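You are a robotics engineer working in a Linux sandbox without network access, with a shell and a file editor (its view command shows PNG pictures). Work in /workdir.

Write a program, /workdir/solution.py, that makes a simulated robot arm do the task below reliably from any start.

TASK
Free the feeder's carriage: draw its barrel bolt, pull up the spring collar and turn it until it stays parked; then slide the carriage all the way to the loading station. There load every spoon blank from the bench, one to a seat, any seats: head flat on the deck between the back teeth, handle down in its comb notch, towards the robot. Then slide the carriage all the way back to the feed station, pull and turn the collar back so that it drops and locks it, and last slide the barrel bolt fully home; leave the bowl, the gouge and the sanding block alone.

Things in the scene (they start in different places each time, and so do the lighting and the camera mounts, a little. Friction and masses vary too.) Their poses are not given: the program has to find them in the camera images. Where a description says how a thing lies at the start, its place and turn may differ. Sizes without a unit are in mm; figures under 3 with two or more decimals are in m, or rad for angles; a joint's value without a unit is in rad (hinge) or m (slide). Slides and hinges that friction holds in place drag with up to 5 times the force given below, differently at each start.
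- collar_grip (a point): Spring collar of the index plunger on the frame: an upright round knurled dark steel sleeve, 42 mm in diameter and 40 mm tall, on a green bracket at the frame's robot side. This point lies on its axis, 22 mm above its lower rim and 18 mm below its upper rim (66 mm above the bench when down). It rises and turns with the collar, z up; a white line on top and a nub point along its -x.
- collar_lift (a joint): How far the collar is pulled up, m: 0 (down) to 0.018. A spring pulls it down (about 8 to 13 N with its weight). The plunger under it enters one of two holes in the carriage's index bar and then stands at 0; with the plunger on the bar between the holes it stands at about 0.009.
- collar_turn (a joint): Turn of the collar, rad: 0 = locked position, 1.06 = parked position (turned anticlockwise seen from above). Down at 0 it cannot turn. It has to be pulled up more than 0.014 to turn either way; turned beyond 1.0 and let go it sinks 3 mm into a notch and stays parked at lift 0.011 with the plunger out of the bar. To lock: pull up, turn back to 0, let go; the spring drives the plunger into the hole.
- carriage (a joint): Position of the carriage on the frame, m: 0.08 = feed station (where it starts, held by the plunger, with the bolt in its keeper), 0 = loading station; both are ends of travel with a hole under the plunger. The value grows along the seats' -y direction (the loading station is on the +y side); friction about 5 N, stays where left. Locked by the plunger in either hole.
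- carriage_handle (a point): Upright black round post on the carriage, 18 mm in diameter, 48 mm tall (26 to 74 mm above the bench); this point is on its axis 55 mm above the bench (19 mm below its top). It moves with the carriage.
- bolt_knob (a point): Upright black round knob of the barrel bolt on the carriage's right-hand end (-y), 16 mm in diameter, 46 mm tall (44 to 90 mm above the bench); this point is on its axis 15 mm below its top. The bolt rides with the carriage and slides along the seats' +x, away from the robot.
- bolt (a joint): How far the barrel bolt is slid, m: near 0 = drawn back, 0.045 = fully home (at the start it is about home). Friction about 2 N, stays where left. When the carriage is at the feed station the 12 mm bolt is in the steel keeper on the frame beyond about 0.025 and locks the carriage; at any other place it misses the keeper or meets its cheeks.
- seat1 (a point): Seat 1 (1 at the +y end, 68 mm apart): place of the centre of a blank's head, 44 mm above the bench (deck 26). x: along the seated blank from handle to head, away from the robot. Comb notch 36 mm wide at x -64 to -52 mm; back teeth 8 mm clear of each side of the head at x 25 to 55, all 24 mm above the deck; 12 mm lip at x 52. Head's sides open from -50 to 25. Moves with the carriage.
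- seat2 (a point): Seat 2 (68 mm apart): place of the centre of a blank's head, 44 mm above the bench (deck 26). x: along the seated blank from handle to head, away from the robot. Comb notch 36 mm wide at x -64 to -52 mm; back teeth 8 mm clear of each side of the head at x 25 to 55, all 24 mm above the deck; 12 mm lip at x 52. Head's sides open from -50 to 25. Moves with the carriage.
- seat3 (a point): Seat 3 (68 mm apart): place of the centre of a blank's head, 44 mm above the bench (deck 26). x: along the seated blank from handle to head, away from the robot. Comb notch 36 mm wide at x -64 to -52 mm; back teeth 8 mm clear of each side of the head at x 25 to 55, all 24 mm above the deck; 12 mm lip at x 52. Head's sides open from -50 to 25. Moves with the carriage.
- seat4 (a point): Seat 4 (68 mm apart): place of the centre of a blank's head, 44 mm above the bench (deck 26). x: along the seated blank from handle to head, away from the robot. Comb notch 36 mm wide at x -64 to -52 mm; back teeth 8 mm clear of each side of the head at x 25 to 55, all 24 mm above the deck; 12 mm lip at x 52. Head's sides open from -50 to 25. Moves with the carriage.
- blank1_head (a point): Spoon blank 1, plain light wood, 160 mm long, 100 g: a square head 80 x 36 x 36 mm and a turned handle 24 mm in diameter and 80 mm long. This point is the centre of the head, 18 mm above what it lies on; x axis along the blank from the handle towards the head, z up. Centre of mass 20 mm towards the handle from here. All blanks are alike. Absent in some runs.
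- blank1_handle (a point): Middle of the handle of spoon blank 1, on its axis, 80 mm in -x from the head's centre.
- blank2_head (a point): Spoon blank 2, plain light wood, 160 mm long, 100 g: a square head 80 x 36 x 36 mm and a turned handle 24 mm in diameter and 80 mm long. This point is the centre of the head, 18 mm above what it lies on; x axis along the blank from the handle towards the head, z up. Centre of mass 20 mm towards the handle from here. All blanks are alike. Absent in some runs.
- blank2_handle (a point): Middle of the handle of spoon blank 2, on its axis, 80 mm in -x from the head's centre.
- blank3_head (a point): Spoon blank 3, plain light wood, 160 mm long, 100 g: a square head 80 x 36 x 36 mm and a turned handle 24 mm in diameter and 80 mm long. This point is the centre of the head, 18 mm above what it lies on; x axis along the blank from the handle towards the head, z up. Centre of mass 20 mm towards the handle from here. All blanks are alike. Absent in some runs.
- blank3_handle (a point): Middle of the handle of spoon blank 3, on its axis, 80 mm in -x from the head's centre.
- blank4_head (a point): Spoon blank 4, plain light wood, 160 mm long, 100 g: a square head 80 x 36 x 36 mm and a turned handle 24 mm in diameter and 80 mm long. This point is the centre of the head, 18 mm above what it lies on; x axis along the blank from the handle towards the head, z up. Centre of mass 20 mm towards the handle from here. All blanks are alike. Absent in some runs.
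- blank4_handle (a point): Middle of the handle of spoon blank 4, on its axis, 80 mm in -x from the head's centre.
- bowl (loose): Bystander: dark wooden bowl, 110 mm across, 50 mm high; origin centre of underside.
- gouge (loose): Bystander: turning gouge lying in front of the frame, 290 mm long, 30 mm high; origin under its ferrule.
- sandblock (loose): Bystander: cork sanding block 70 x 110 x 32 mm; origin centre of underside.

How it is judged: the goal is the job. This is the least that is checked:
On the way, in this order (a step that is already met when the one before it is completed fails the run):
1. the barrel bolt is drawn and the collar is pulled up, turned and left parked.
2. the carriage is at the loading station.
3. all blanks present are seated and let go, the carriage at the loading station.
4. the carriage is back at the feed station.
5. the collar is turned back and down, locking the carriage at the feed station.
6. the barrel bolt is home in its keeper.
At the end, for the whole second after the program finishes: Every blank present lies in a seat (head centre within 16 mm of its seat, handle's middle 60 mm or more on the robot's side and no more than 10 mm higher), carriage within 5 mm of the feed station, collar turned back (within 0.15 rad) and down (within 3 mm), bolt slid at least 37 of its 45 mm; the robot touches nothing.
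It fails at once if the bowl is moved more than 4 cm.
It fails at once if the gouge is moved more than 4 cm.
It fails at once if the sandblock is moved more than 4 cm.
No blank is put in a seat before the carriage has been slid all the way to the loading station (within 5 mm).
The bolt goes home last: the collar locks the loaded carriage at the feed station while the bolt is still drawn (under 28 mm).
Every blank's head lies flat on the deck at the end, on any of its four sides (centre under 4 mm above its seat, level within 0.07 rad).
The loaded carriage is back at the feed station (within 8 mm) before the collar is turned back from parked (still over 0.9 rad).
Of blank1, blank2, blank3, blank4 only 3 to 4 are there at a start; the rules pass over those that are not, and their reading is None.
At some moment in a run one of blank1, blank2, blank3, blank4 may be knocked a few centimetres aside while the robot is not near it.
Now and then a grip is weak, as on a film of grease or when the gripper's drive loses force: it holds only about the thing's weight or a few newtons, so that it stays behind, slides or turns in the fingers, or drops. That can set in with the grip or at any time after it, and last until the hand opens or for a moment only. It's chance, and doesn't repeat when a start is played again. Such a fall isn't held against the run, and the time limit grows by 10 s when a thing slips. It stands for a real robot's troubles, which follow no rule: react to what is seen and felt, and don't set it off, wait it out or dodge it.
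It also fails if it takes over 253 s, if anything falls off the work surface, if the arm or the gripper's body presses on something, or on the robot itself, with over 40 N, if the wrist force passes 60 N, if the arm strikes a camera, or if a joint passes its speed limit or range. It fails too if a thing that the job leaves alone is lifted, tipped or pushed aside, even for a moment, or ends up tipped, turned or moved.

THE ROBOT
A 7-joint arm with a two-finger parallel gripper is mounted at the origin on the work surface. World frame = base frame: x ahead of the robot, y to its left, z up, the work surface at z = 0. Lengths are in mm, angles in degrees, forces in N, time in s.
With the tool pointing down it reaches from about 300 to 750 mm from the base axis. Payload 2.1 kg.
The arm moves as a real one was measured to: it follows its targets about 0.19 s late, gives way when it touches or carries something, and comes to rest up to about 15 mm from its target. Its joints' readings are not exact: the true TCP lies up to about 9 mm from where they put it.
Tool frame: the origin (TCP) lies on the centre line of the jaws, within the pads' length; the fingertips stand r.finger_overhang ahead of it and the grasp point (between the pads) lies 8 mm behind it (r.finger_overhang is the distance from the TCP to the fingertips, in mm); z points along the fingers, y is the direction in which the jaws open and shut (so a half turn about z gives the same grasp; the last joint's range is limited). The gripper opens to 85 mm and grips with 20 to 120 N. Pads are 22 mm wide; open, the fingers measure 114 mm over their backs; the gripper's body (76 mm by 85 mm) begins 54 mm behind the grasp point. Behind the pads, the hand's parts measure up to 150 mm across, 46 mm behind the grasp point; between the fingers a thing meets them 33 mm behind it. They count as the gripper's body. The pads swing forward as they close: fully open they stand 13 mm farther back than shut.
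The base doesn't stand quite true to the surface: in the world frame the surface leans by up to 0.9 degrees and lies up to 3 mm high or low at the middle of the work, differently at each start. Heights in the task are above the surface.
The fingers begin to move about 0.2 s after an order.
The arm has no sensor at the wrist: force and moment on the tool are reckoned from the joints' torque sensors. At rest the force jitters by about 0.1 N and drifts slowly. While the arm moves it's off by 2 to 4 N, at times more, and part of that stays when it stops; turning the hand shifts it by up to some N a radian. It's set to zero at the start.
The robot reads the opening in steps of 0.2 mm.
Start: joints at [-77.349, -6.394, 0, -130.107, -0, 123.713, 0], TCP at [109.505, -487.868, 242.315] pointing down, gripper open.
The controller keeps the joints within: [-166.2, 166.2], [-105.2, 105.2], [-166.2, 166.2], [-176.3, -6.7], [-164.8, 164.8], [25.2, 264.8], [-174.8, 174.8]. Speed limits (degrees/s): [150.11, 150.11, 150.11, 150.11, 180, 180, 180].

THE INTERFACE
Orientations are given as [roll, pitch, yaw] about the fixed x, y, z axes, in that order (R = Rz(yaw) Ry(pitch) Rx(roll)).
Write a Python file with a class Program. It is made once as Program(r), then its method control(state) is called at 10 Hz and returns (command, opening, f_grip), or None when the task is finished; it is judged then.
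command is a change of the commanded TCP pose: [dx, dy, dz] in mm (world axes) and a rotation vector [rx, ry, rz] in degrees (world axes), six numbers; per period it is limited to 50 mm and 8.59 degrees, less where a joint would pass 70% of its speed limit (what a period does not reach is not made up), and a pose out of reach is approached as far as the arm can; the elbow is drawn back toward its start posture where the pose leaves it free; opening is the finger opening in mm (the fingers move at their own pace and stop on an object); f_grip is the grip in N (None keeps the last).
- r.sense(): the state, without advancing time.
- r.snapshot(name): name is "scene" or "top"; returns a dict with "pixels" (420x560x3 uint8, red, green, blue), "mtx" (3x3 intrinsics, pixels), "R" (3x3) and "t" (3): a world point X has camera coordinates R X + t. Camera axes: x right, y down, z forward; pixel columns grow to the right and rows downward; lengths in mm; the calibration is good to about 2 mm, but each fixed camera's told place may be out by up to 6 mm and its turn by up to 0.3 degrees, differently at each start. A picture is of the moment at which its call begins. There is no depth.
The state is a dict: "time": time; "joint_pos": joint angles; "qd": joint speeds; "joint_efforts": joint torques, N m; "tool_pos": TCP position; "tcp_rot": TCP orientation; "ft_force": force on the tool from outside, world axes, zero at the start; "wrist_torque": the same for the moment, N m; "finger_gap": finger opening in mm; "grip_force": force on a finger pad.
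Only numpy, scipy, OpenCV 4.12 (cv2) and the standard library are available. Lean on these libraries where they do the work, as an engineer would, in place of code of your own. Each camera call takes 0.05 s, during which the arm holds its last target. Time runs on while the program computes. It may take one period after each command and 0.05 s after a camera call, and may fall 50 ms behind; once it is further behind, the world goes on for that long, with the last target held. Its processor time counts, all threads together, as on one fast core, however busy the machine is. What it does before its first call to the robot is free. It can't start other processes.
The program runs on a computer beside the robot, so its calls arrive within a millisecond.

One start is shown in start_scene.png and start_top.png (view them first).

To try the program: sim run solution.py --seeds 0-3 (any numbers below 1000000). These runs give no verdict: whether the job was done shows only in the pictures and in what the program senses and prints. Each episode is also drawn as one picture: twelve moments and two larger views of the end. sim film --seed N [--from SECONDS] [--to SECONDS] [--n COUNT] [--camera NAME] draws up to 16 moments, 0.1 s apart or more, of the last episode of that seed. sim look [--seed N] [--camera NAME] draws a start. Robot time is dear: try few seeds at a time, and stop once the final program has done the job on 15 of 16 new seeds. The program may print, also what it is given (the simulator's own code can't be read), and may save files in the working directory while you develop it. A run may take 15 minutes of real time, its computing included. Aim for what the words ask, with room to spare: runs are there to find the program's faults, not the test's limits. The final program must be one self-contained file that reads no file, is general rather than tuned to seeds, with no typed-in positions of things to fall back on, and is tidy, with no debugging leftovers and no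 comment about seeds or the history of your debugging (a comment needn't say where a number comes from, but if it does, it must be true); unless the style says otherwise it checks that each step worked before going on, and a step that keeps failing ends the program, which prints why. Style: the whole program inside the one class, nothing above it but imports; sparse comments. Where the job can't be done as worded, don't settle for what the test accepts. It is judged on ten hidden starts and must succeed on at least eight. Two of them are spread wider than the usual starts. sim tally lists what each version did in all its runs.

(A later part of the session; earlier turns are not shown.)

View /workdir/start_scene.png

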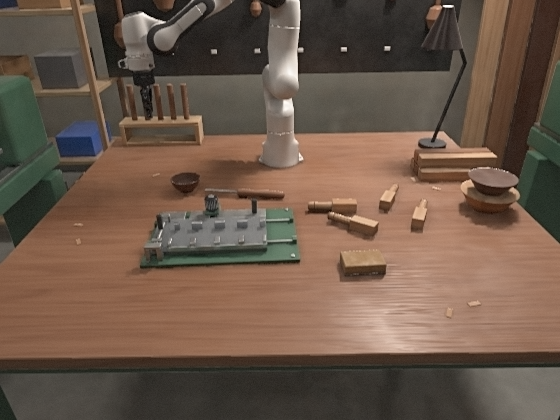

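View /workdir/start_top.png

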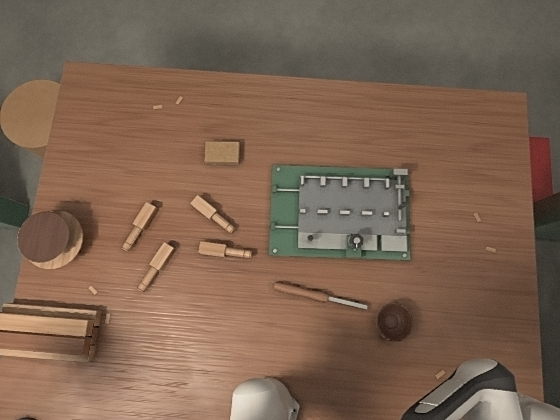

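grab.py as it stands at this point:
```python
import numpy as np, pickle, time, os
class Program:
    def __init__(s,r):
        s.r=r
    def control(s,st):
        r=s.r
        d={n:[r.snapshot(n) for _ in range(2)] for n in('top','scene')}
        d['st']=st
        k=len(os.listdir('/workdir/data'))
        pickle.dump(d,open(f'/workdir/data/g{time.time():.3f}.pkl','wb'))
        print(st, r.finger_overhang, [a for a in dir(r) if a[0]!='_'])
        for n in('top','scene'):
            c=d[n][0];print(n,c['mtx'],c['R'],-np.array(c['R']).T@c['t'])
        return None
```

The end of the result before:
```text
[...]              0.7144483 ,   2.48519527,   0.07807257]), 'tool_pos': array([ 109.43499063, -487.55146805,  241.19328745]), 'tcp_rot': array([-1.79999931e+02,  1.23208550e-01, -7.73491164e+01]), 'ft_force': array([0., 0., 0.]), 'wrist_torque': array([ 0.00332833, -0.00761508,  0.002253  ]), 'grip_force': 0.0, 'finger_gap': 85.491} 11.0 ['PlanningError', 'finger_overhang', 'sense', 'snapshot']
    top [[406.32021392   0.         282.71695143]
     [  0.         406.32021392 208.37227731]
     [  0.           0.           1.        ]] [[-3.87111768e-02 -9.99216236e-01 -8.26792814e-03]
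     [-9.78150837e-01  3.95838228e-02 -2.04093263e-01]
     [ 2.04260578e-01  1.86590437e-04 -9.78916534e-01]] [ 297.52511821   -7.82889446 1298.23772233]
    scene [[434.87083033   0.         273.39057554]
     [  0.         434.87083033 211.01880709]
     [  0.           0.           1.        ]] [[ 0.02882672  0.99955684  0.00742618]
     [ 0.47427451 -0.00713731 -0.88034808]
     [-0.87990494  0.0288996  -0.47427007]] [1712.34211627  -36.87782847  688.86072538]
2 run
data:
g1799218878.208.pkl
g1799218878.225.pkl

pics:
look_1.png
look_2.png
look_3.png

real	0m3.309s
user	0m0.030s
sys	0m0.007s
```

```bash
cd /workdir; sim run grab.py --seeds 2-39 >/dev/null; ls data | wc -l; cat > ld.py <<'E'
import pickle,glob,numpy as np,cv2
D=[pickle.load(open(f,'rb')) for f in sorted(glob.glob('/workdir/data/g*.pkl'))]
def save(n,im): cv2.imwrite('/workdir/'+n,np.ascontiguousarray(np.clip(im,0,255).astype(np.uint8)[...,::-1]) if im.ndim==3 else np.clip(im,0,255).astype(np.uint8))
def tile(L,n):
    while len(L)%n:L.append(L[0]*0)
    return np.vstack([np.hstack(L[i:i+n]) for i in range(0,len(L),n)])
E
python3 -c "
from ld import *
save('a.png',tile([d['top'][0]['pixels'][60:380,40:500] for d in D[:20]],4))
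save('b.png',tile([d['top'][0]['pixels'][60:380,40:500] for d in D[20:]],4))
print(np.std(D[0]['top'][0]['pixels'].astype(float)-D[0]['top'][1]['pixels']))
"; sim tally
```

View /workdir/a.png

View /workdir/b.png

```text
40
2.6760689584292763
version 1, grab.py: 40 runs, on seeds 0-39; peak wrist force 0 N, highest fall 0 mm, largest shift of a thing to be left alone 0 mm
The program as it stands hasn't run.
```

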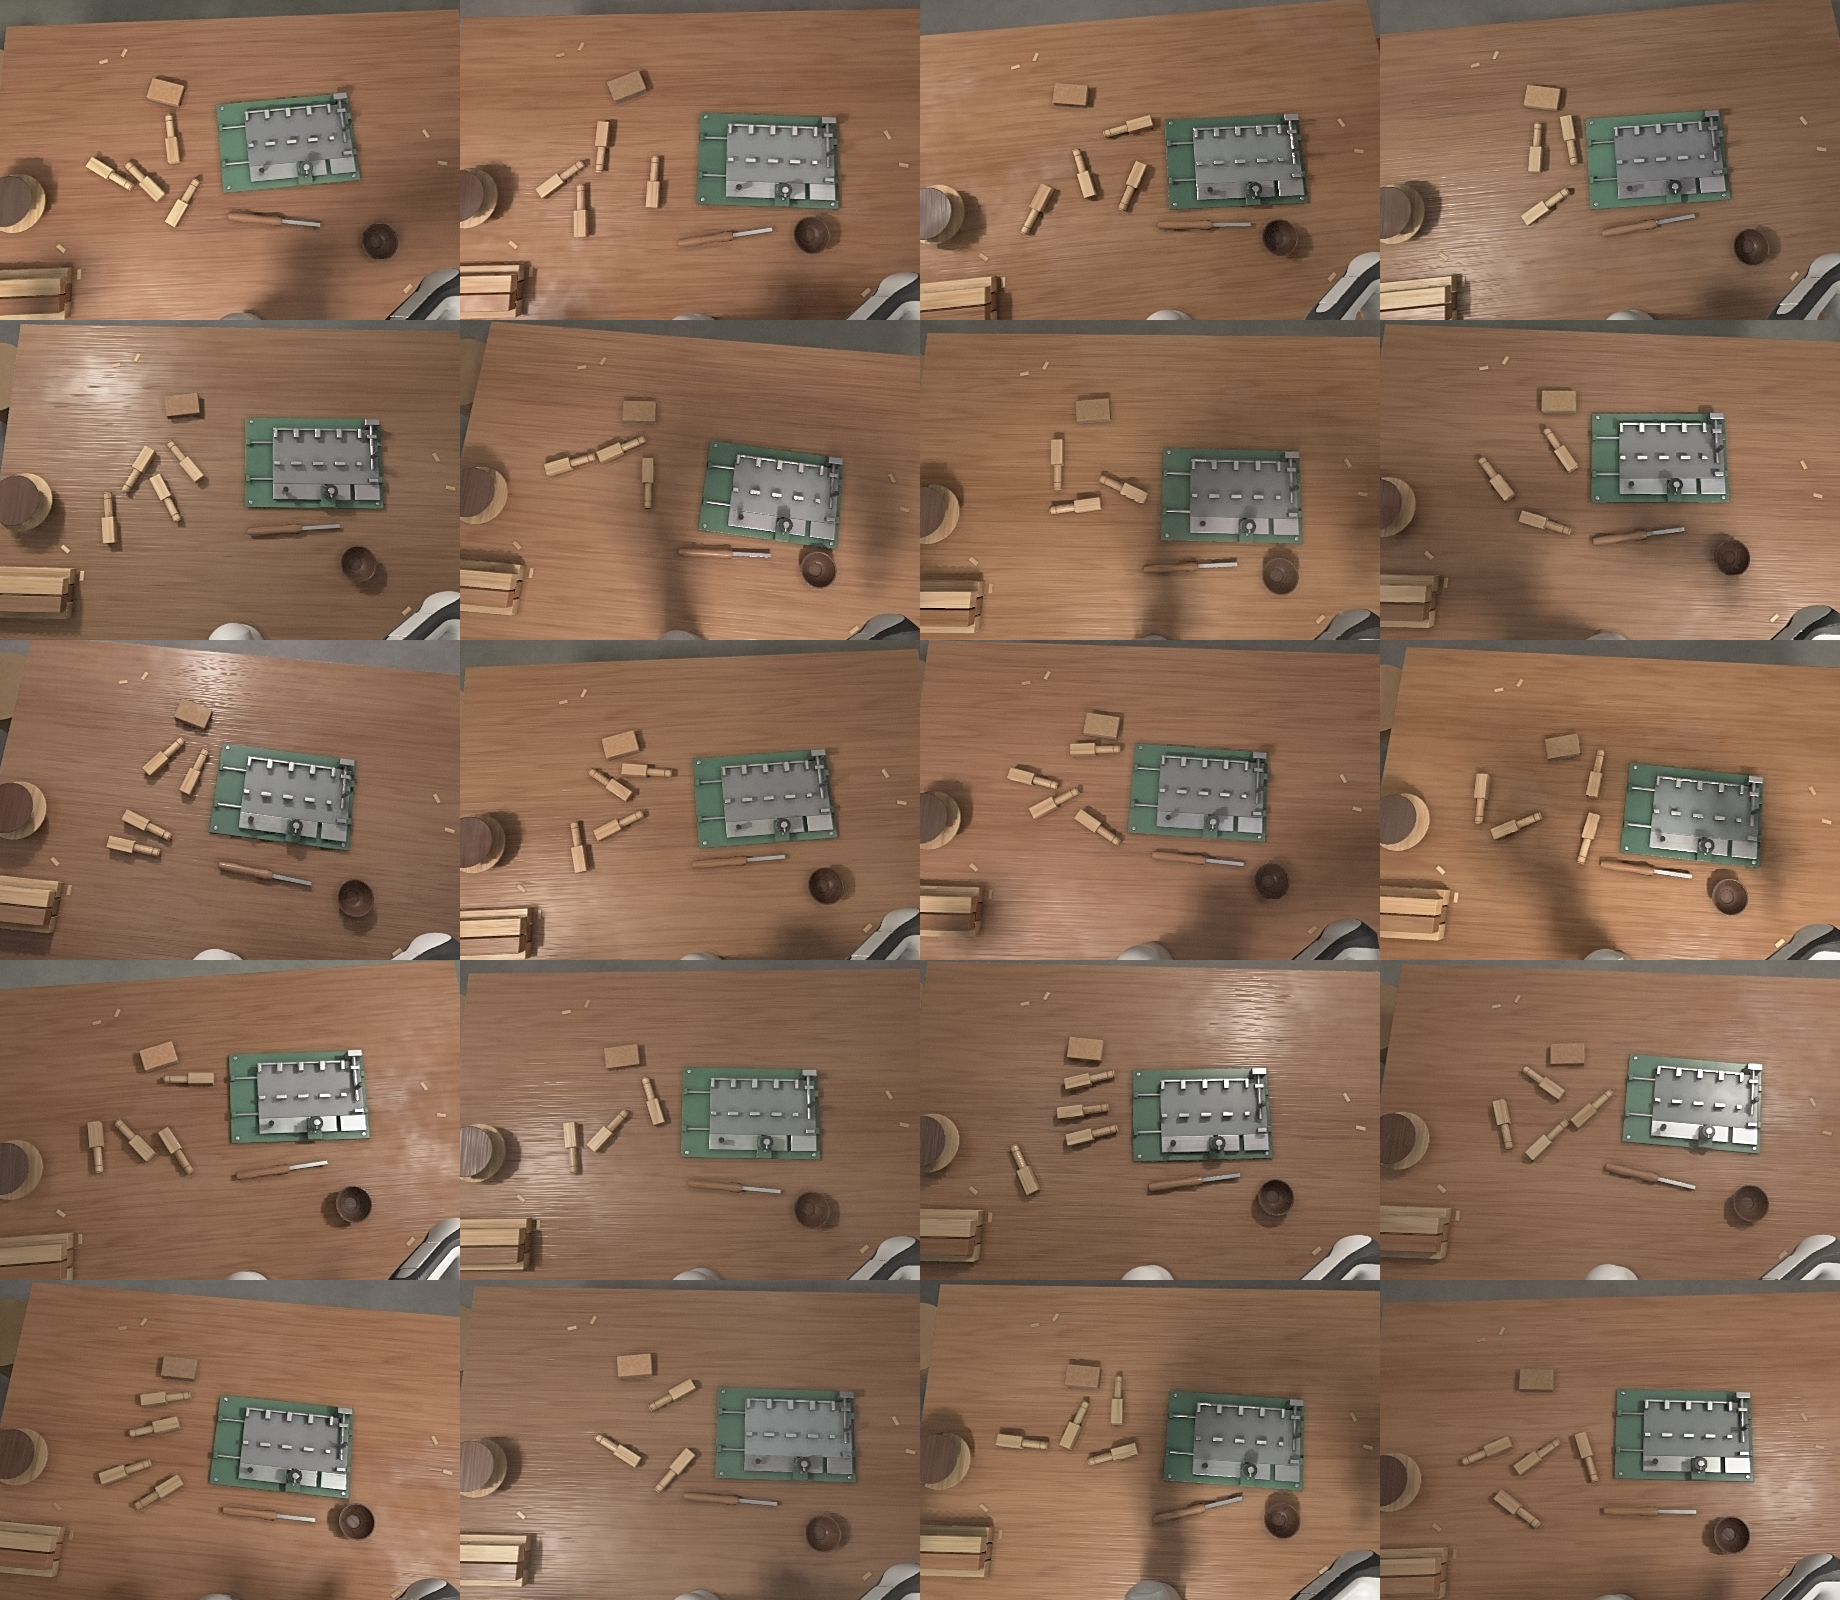

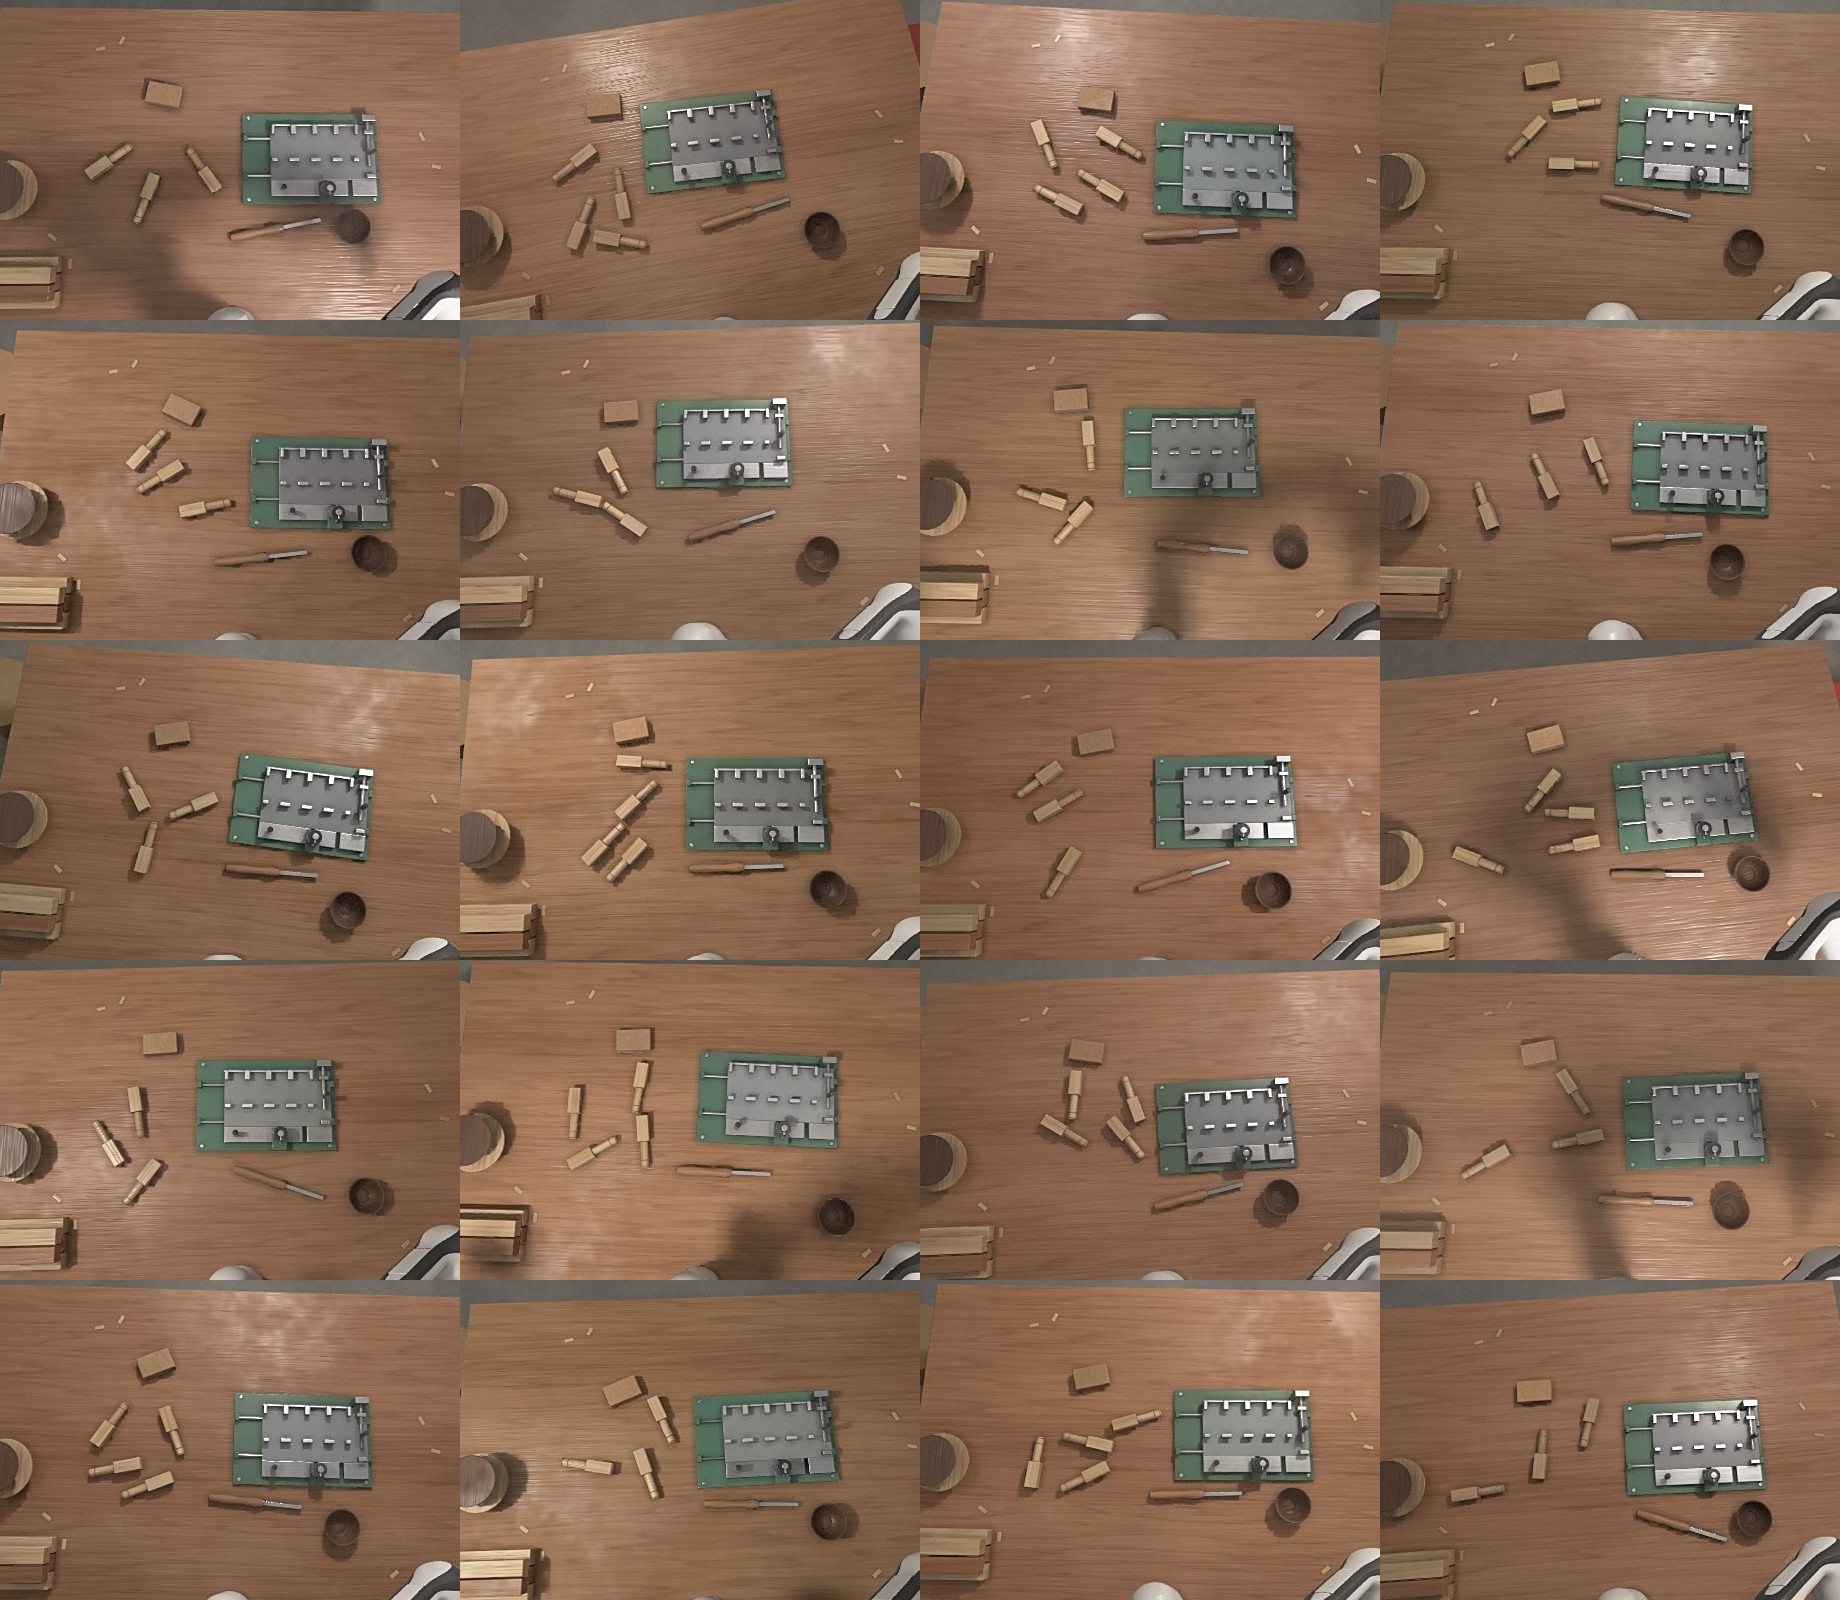

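```bash
cd /workdir; cat >> ld.py <<'E'
def proj(c,P):
    q=(np.asarray(P,float)@np.array(c['R']).T+c['t'])@np.array(c['mtx']).T
    return q[...,:2]/q[...,2:]
def back(c,uv,z):
    R=np.array(c['R']);o=-R.T@c['t'];uv=np.asarray(uv,float)
    d=np.concatenate([uv,np.ones(uv.shape[:-1]+(1,))],-1)@np.linalg.inv(c['mtx']).T@R
    return o+d*((z-o[2])/d[...,2:])
def rect(c,im,pose,z,xr,yr,res):
    xs=np.arange(xr[1],xr[0],-res);ys=np.arange(yr[1],yr[0],-res)
    X,Y=np.meshgrid(xs,ys,indexing='ij');co,si=np.cos(pose[2]),np.sin(pose[2])
    uv=proj(c,np.stack([pose[0]+co*X-si*Y,pose[1]+si*X+co*Y,X*0+z],-1)).astype(np.float32)
    return cv2.remap(im,uv[...,0],uv[...,1],cv2.INTER_CUBIC)
def img(d,n='top'): return np.mean([c['pixels'] for c in d[n]],0).astype(np.float32)
E
cat > m1.py <<'E'
from ld import *
from scipy.optimize import least_squares
from scipy.ndimage import map_coordinates as mc
P=[]
for d in D:
    c=d['top'][0];im=img(d)
    g=(im[...,1]-im[...,0])/(im.sum(2)+10)
    m=(g>.04).astype(np.uint8);m[:,:150]=0;m[:,500:]=0;m[:80]=0
    m=cv2.morphologyEx(m,cv2.MORPH_OPEN,np.ones((2,2)))
    v,u=np.nonzero(m);W=back(c,np.c_[u,v],10)[:,:2].astype(np.float32)
    (cx,cy),(w,h),a=cv2.minAreaRect(W)
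    if w>h:w,h,a=h,w,a-90
    a=np.radians((a+90)%180-90)
    # edges
    p=np.array([cx,cy,a,w/2,h/2])
    gg=im[...,1]-im[...,0]
    for it in range(3):
        co,si=np.cos(p[2]),np.sin(p[2]);Rm=np.array([[co,-si],[si,co]])
        pts=[];ns=[]
        for ax,sg,rng in[(0,1,(-.7,.9)),(0,-1,(-.9,.9)),(1,1,(-.9,.9)),(1,-1,(-.9,.6))]:
            for t in np.linspace(*rng,40):
                q=np.zeros(2);q[ax]=sg*p[3+ax];q[1-ax]=t*p[4-ax];n=np.zeros(2);n[ax]=sg
                s=np.arange(-9,9.1,.5);L=(q+s[:,None]*n)@Rm.T+p[:2]
                uv=proj(c,np.c_[L,np.full(len(s),10)]);pr=mc(gg,uv[:,::-1].T,order=1)
                dd=np.maximum(-np.diff(pr),0)**2;s0=(dd*(s[1:]-.25)).sum()/dd.sum()
                pts.append((q+s0*n)@Rm.T+p[:2]);ns.append((ax,sg))
        pts=np.array(pts);ns=np.array(ns)
        def f(p):
            co,si=np.cos(p[2]),np.sin(p[2]);l=(pts-p[:2])@np.array([[co,-si],[si,co]])
            return l[np.arange(len(l)),ns[:,0]]*ns[:,1]-p[3+ns[:,0]]
        r=least_squares(f,p,loss='soft_l1');p=r.x
    P.append(p);print(np.round([p[0],p[1],np.degrees(p[2]),2*p[3],2*p[4],r.fun.std()],1))
P=np.array(P);np.save('P.npy',P)
for z,n in((26,'a'),(50,'b')):
    A=np.mean([rect(d['top'][0],img(d),p,z,(-170,170),(-240,240),1/3) for d,p in zip(D,P)],0)
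    A=A*1.3
    for x in range(-160,170,20):cv2.putText(A,str(x),(0,(170-x)*3+4),0,.4,(255,255,0));A[(170-x)*3,::6]=(255,255,0)
    for y in range(-220,240,20):cv2.putText(A,str(y),((240-y)*3-10,12),0,.4,(255,255,0));A[::6,(240-y)*3]=(255,255,0)
    save(n+'.png',A)
E
python3 m1.py
```

View /workdir/b.png

```text
[ 5.847e+02 -1.511e+02  3.100e+00  2.940e+02  4.404e+02  3.000e-01]
[ 530.4 -208.9   -3.5  296.1  405.5    1.5]
/workdir/m1.py:25: RuntimeWarning: invalid value encountered in scalar divide
  dd=np.maximum(-np.diff(pr),0)**2;s0=(dd*(s[1:]-.25)).sum()/dd.sum()
Traceback (most recent call last):
  File "/workdir/m1.py", line 31, in <module>
    r=least_squares(f,p,loss='soft_l1');p=r.x
ValueError: Residuals are not finite in the initial point.
```

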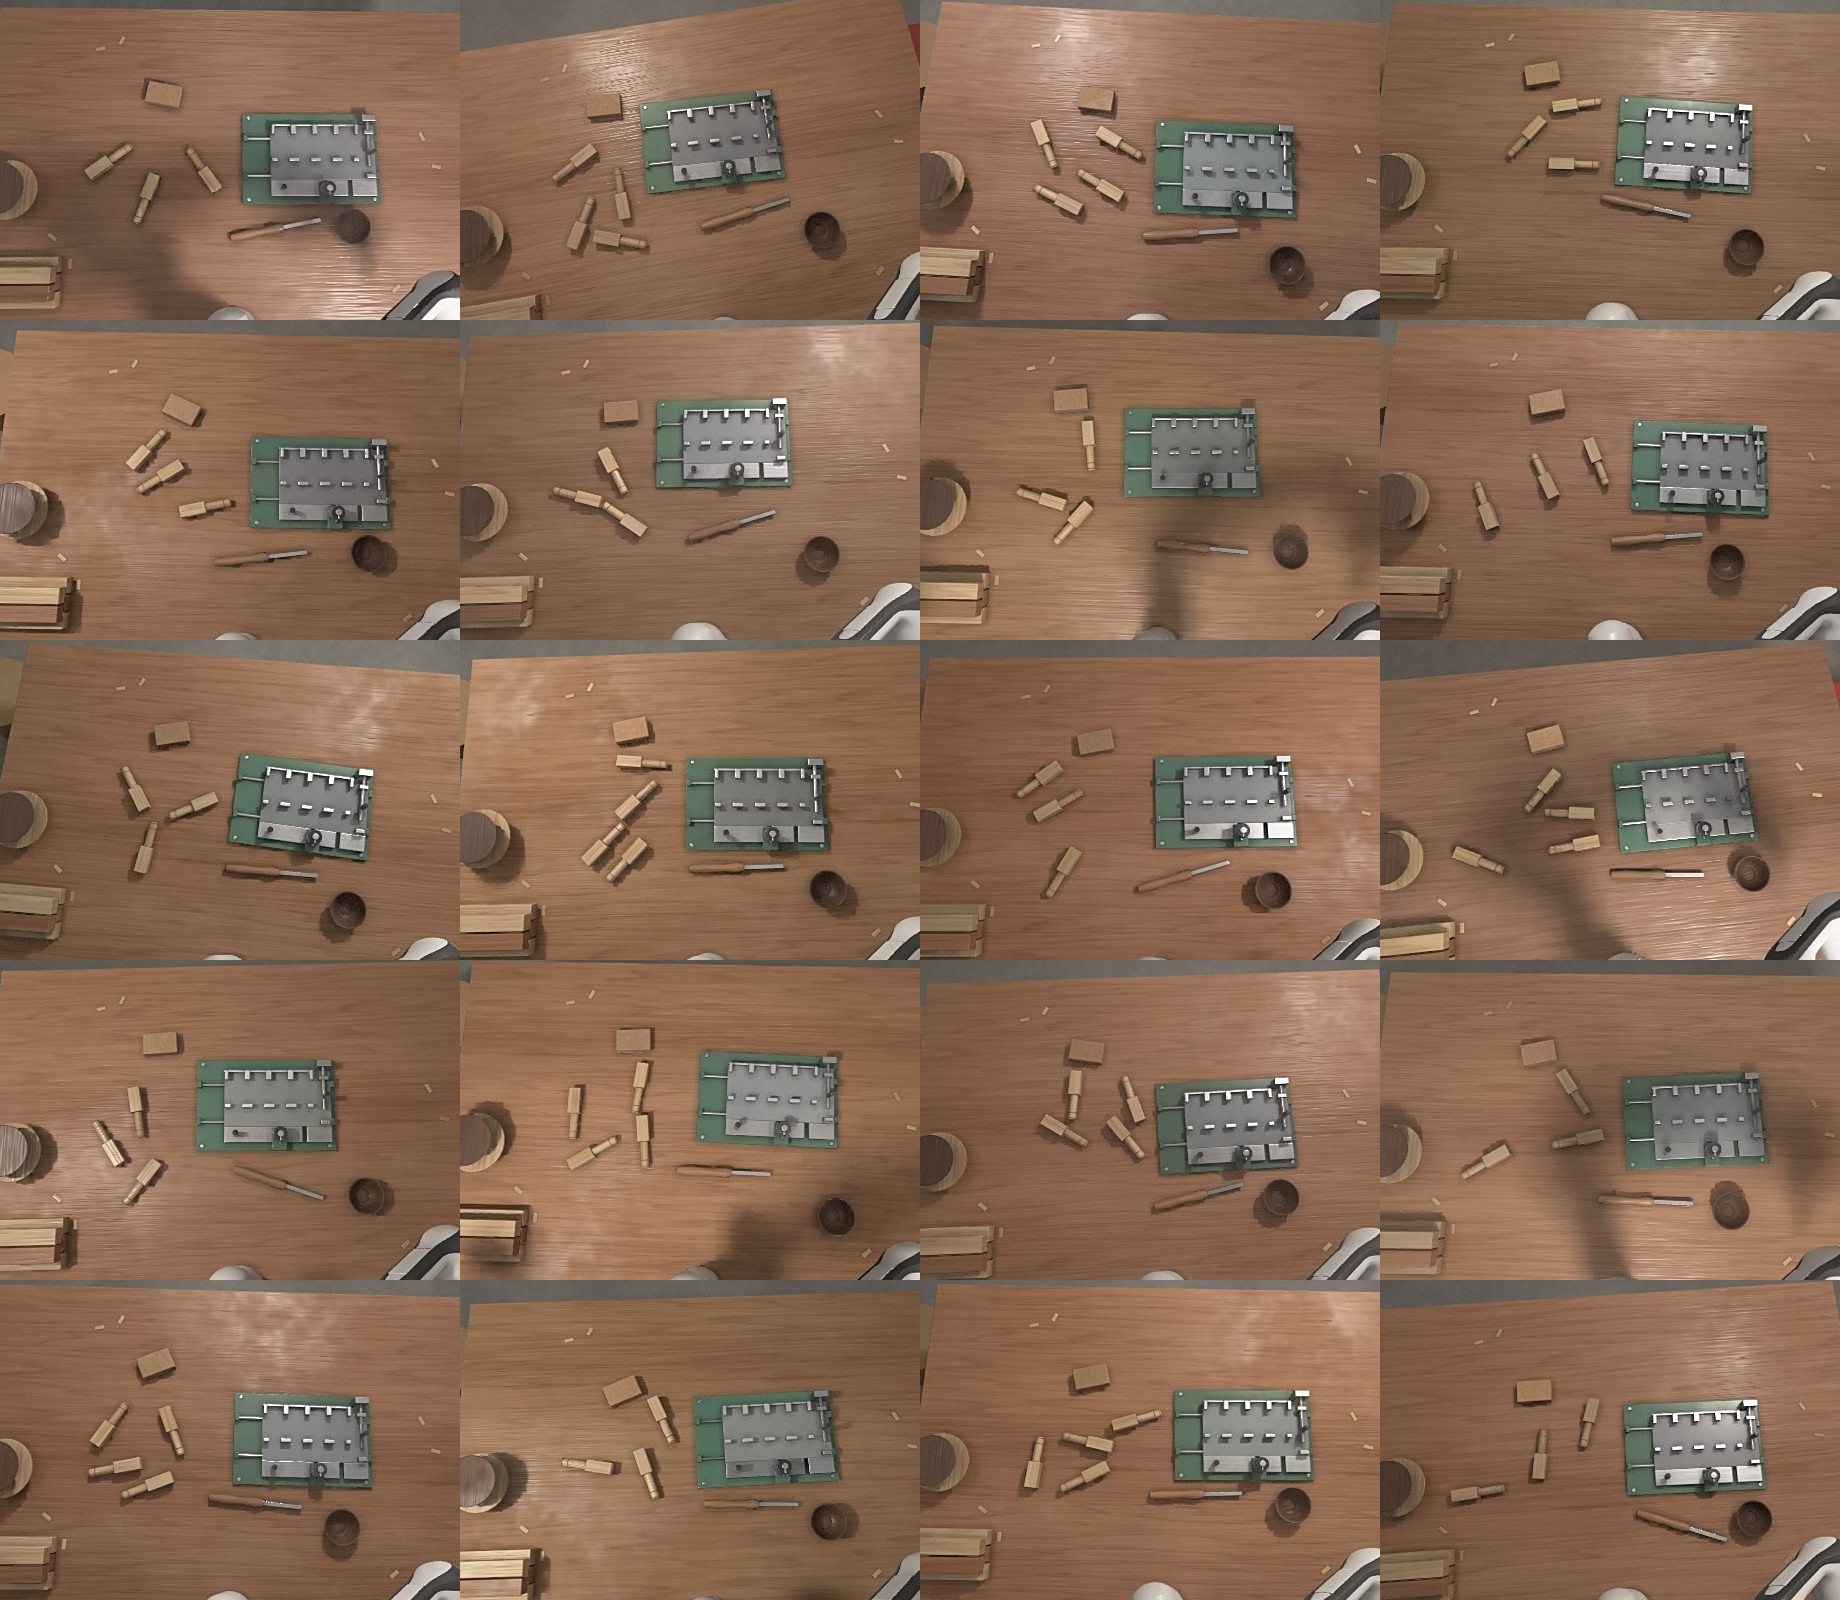

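```bash
cd /workdir; python3 - <<'E'
s=open('m1.py').read()
s=s.replace("m=(g>.04).astype(np.uint8);m[:,:150]=0;m[:,500:]=0;m[:80]=0","m=(g>.012).astype(np.uint8);m[:,:150]=0;m[:,500:]=0;m[:110]=0;m[300:]=0")
s=s.replace("/dd.sum()","/(dd.sum()+1e-9)").replace("P=[]","np.set_printoptions(suppress=True);P=[]")
open('m1.py','w').write(s)
E
python3 m1.py
```

View /workdir/b.png

```text
[ 584.8 -151.1    3.1  294.2  440.6    0.3]
[ 529.3 -227.2   -3.6  296.2  442.5    0.3]
[ 512.9 -249.9   -3.   295.6  441.5    0.4]
[ 517.9 -124.2   -1.9  294.5  440.4    0.4]
[ 574.1 -223.7    0.5  297.5  442.9    0.5]
[ 508.  -231.7   -3.1  295.3  442.2    0.3]
[ 492.5 -243.    -0.6  296.2  443.7    0.3]
[ 610.2 -148.2    1.8  295.6  442.6    0.4]
[ 557.1 -129.6   -1.9  297.2  441.5    0.5]
[ 541.5 -211.4    1.8  294.8  443.3    0.4]
[ 539.4 -143.3   -2.7  294.9  440.8    0.3]
[ 493.8 -229.6   -3.1  295.5  441.9    0.3]
[ 596.6 -201.    -2.4  296.7  443.3    0.5]
[ 549.5 -162.8   -1.7  295.6  443.1    0.4]
[ 533.4 -142.4    2.7  297.5  442.9    0.4]
[ 580.8 -222.8   -3.2  295.   439.6    0.4]
[ 534.7 -137.6   -1.1  296.   443.9    0.3]
[ 541.6 -254.1   -1.   294.3  439.6    0.5]
[ 515.9 -228.8   -3.   295.1  439.7    0.4]
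[ 556.  -214.4   -2.9  294.7  440.1    0.4]
[ 525.9 -254.3    0.3  298.3  446.3    0.5]
[607.4 -58.   -2.9 296.8 443.7   0.4]
[ 512.2 -200.3    0.9  296.1  443.2    0.4]
[ 567.8 -221.4   -3.   297.8  444.5    0.5]
[ 523.7 -232.8   -0.   294.5  439.7    0.5]
[625.2 -84.7  -0.7 294.  439.6   0.4]
[611.  -98.2   1.2 293.7 439.5   0.4]
[ 561.  -254.5   -1.2  298.1  442.5    0.6]
[ 541.3 -188.8   -3.   297.9  443.2    0.4]
[ 515.4 -160.7   -1.3  295.   442.4    0.3]
[ 533.8 -213.6    0.8  295.   441.6    0.4]
[ 529.  -221.2   -0.3  296.7  441.8    0.5]
[556.2 -82.4  -1.2 296.5 442.9   0.4]
[ 580.9 -208.2   -1.8  295.7  443.3    0.3]
[ 507.1 -200.9    1.1  295.4  406.8    1.6]
[ 541.2 -233.3    3.1  296.3  442.2    0.4]
[ 528.4 -228.6   -0.7  296.7  443.4    0.4]
[ 543.1 -192.4    1.6  295.8  444.4    0.4]
[ 535.4 -253.     0.9  297.5  443.6    0.5]
[ 491.3 -248.    -1.3  296.4  441.6    0.4]
```

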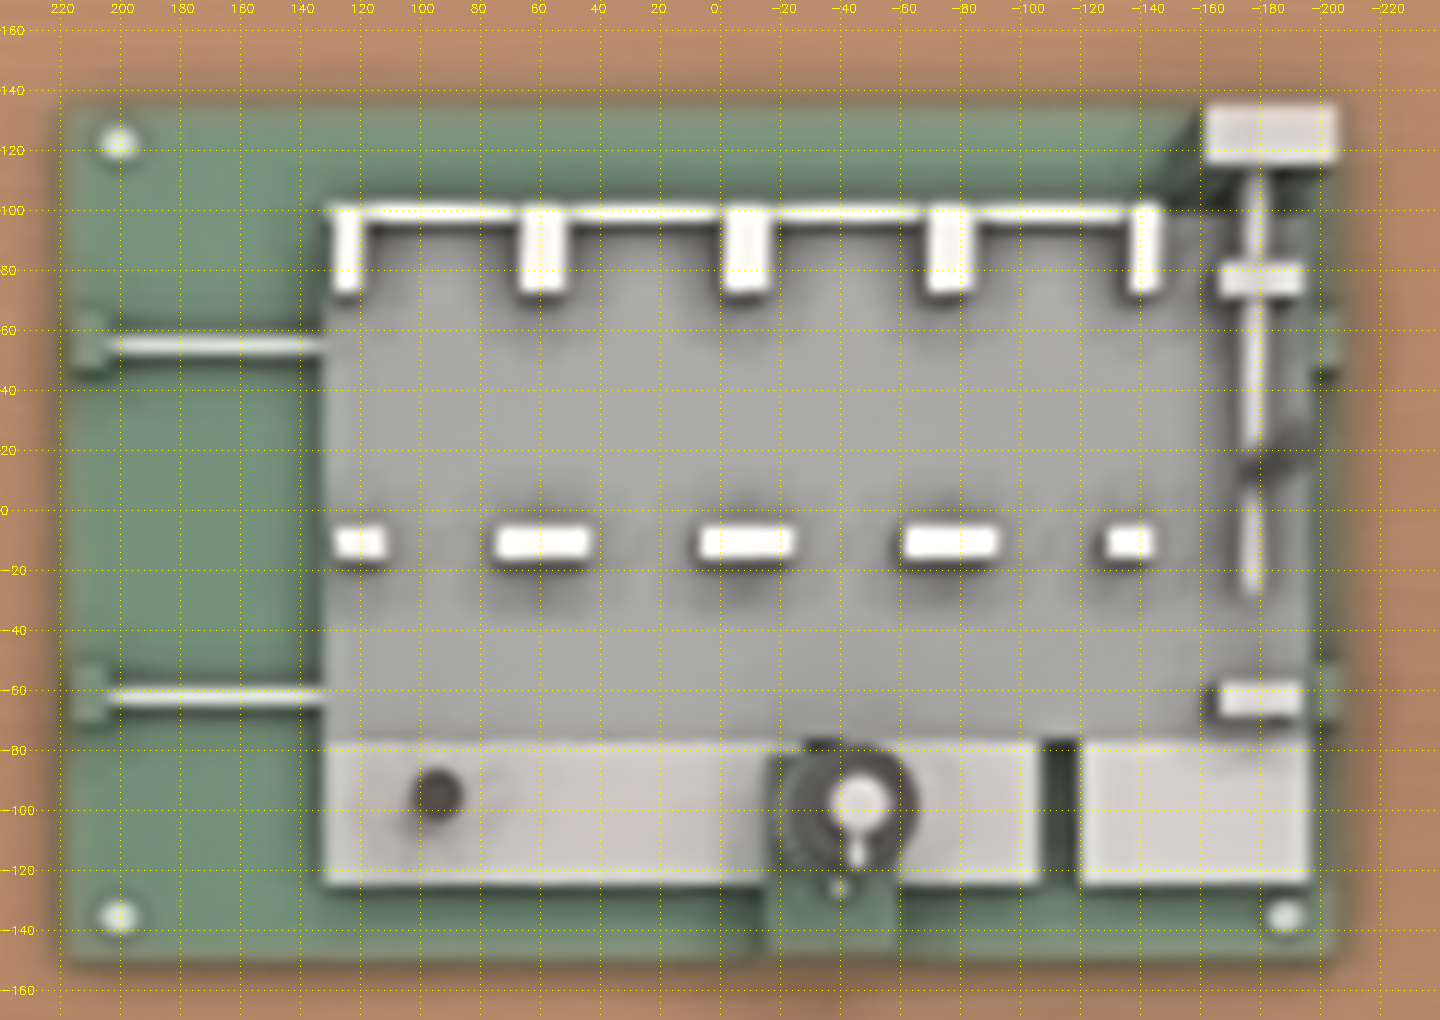

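```bash
cd /workdir; cat > m2.py <<'E'
from ld import *
P=np.load('P.npy');ok=[i for i in range(40) if P[i,4]>215]
L=[]
for z,cx,cy in((74,-97,92),(84,-100,-42),(90,10,-180)):
    A=np.mean([rect(D[i]['top'][0],img(D[i]),P[i],z,(cx-40,cx+40),(cy-40,cy+40),1/6) for i in ok],0)*1.6
    for k in range(-30,40,10):
        cv2.putText(A,str(cx+k),(0,(40-k)*6+4),0,.4,(255,255,0));A[(40-k)*6,::6]=(255,255,0)
        cv2.putText(A,str(cy+k),((40-k)*6-10,12),0,.4,(255,255,0));A[::6,(40-k)*6]=(255,255,0)
    L.append(A)
save('a.png',np.hstack(L))
L=[]
for i in ok[:12]:
    L.append(rect(D[i]['scene'][0],img(D[i],'scene'),P[i],50,(-230,230),(-240,240),1)[::-1,::-1]*1.3)
save('b.png',tile(L,4))
E
python3 m2.py
```

View /workdir/a.png

View /workdir/b.png

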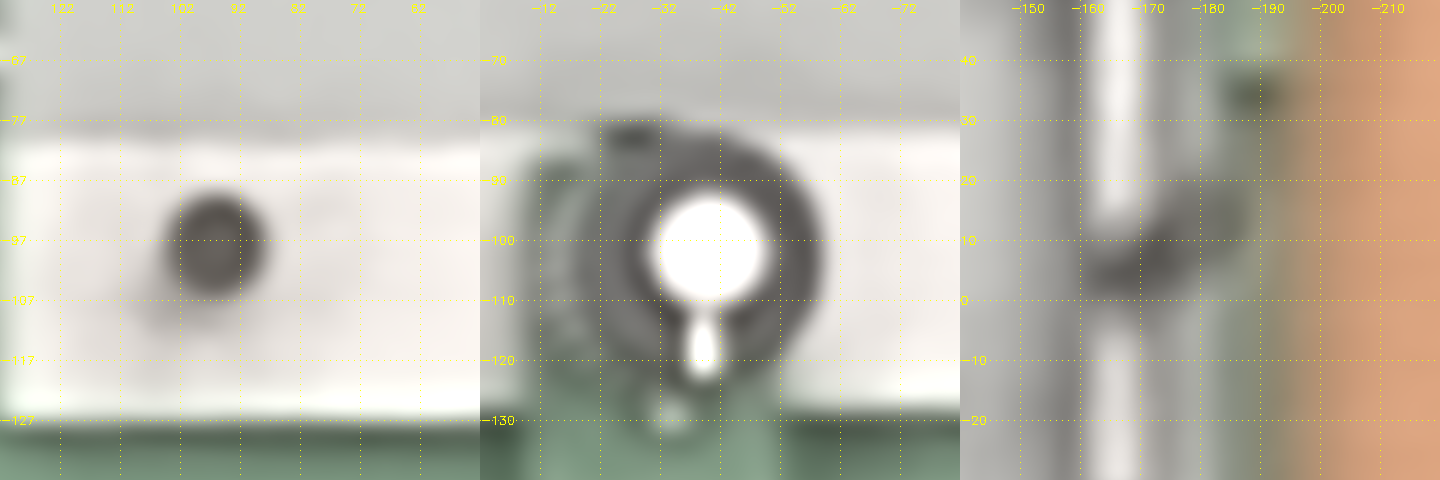

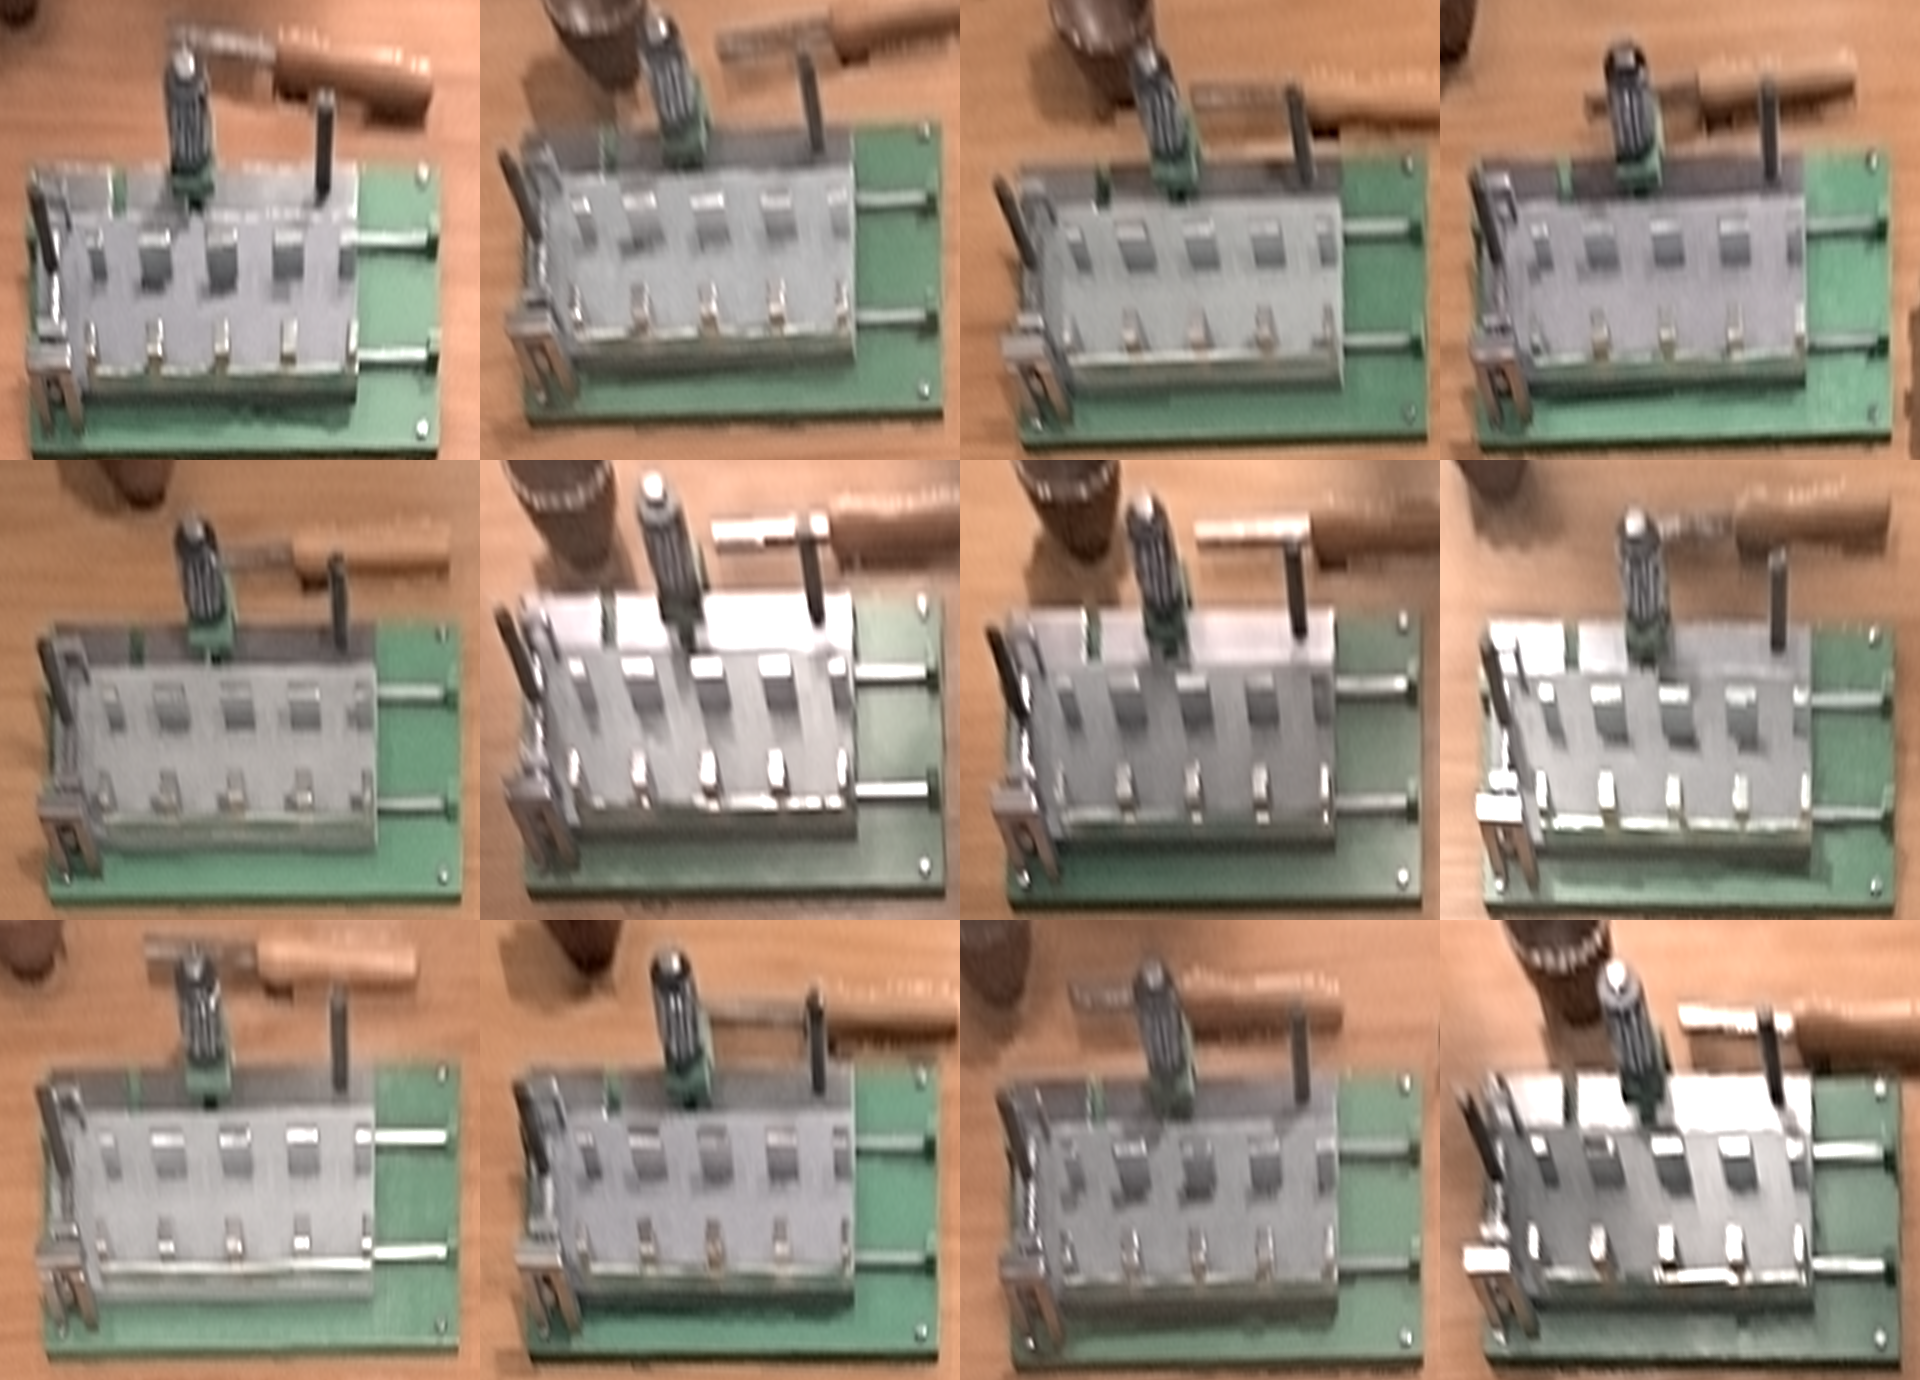

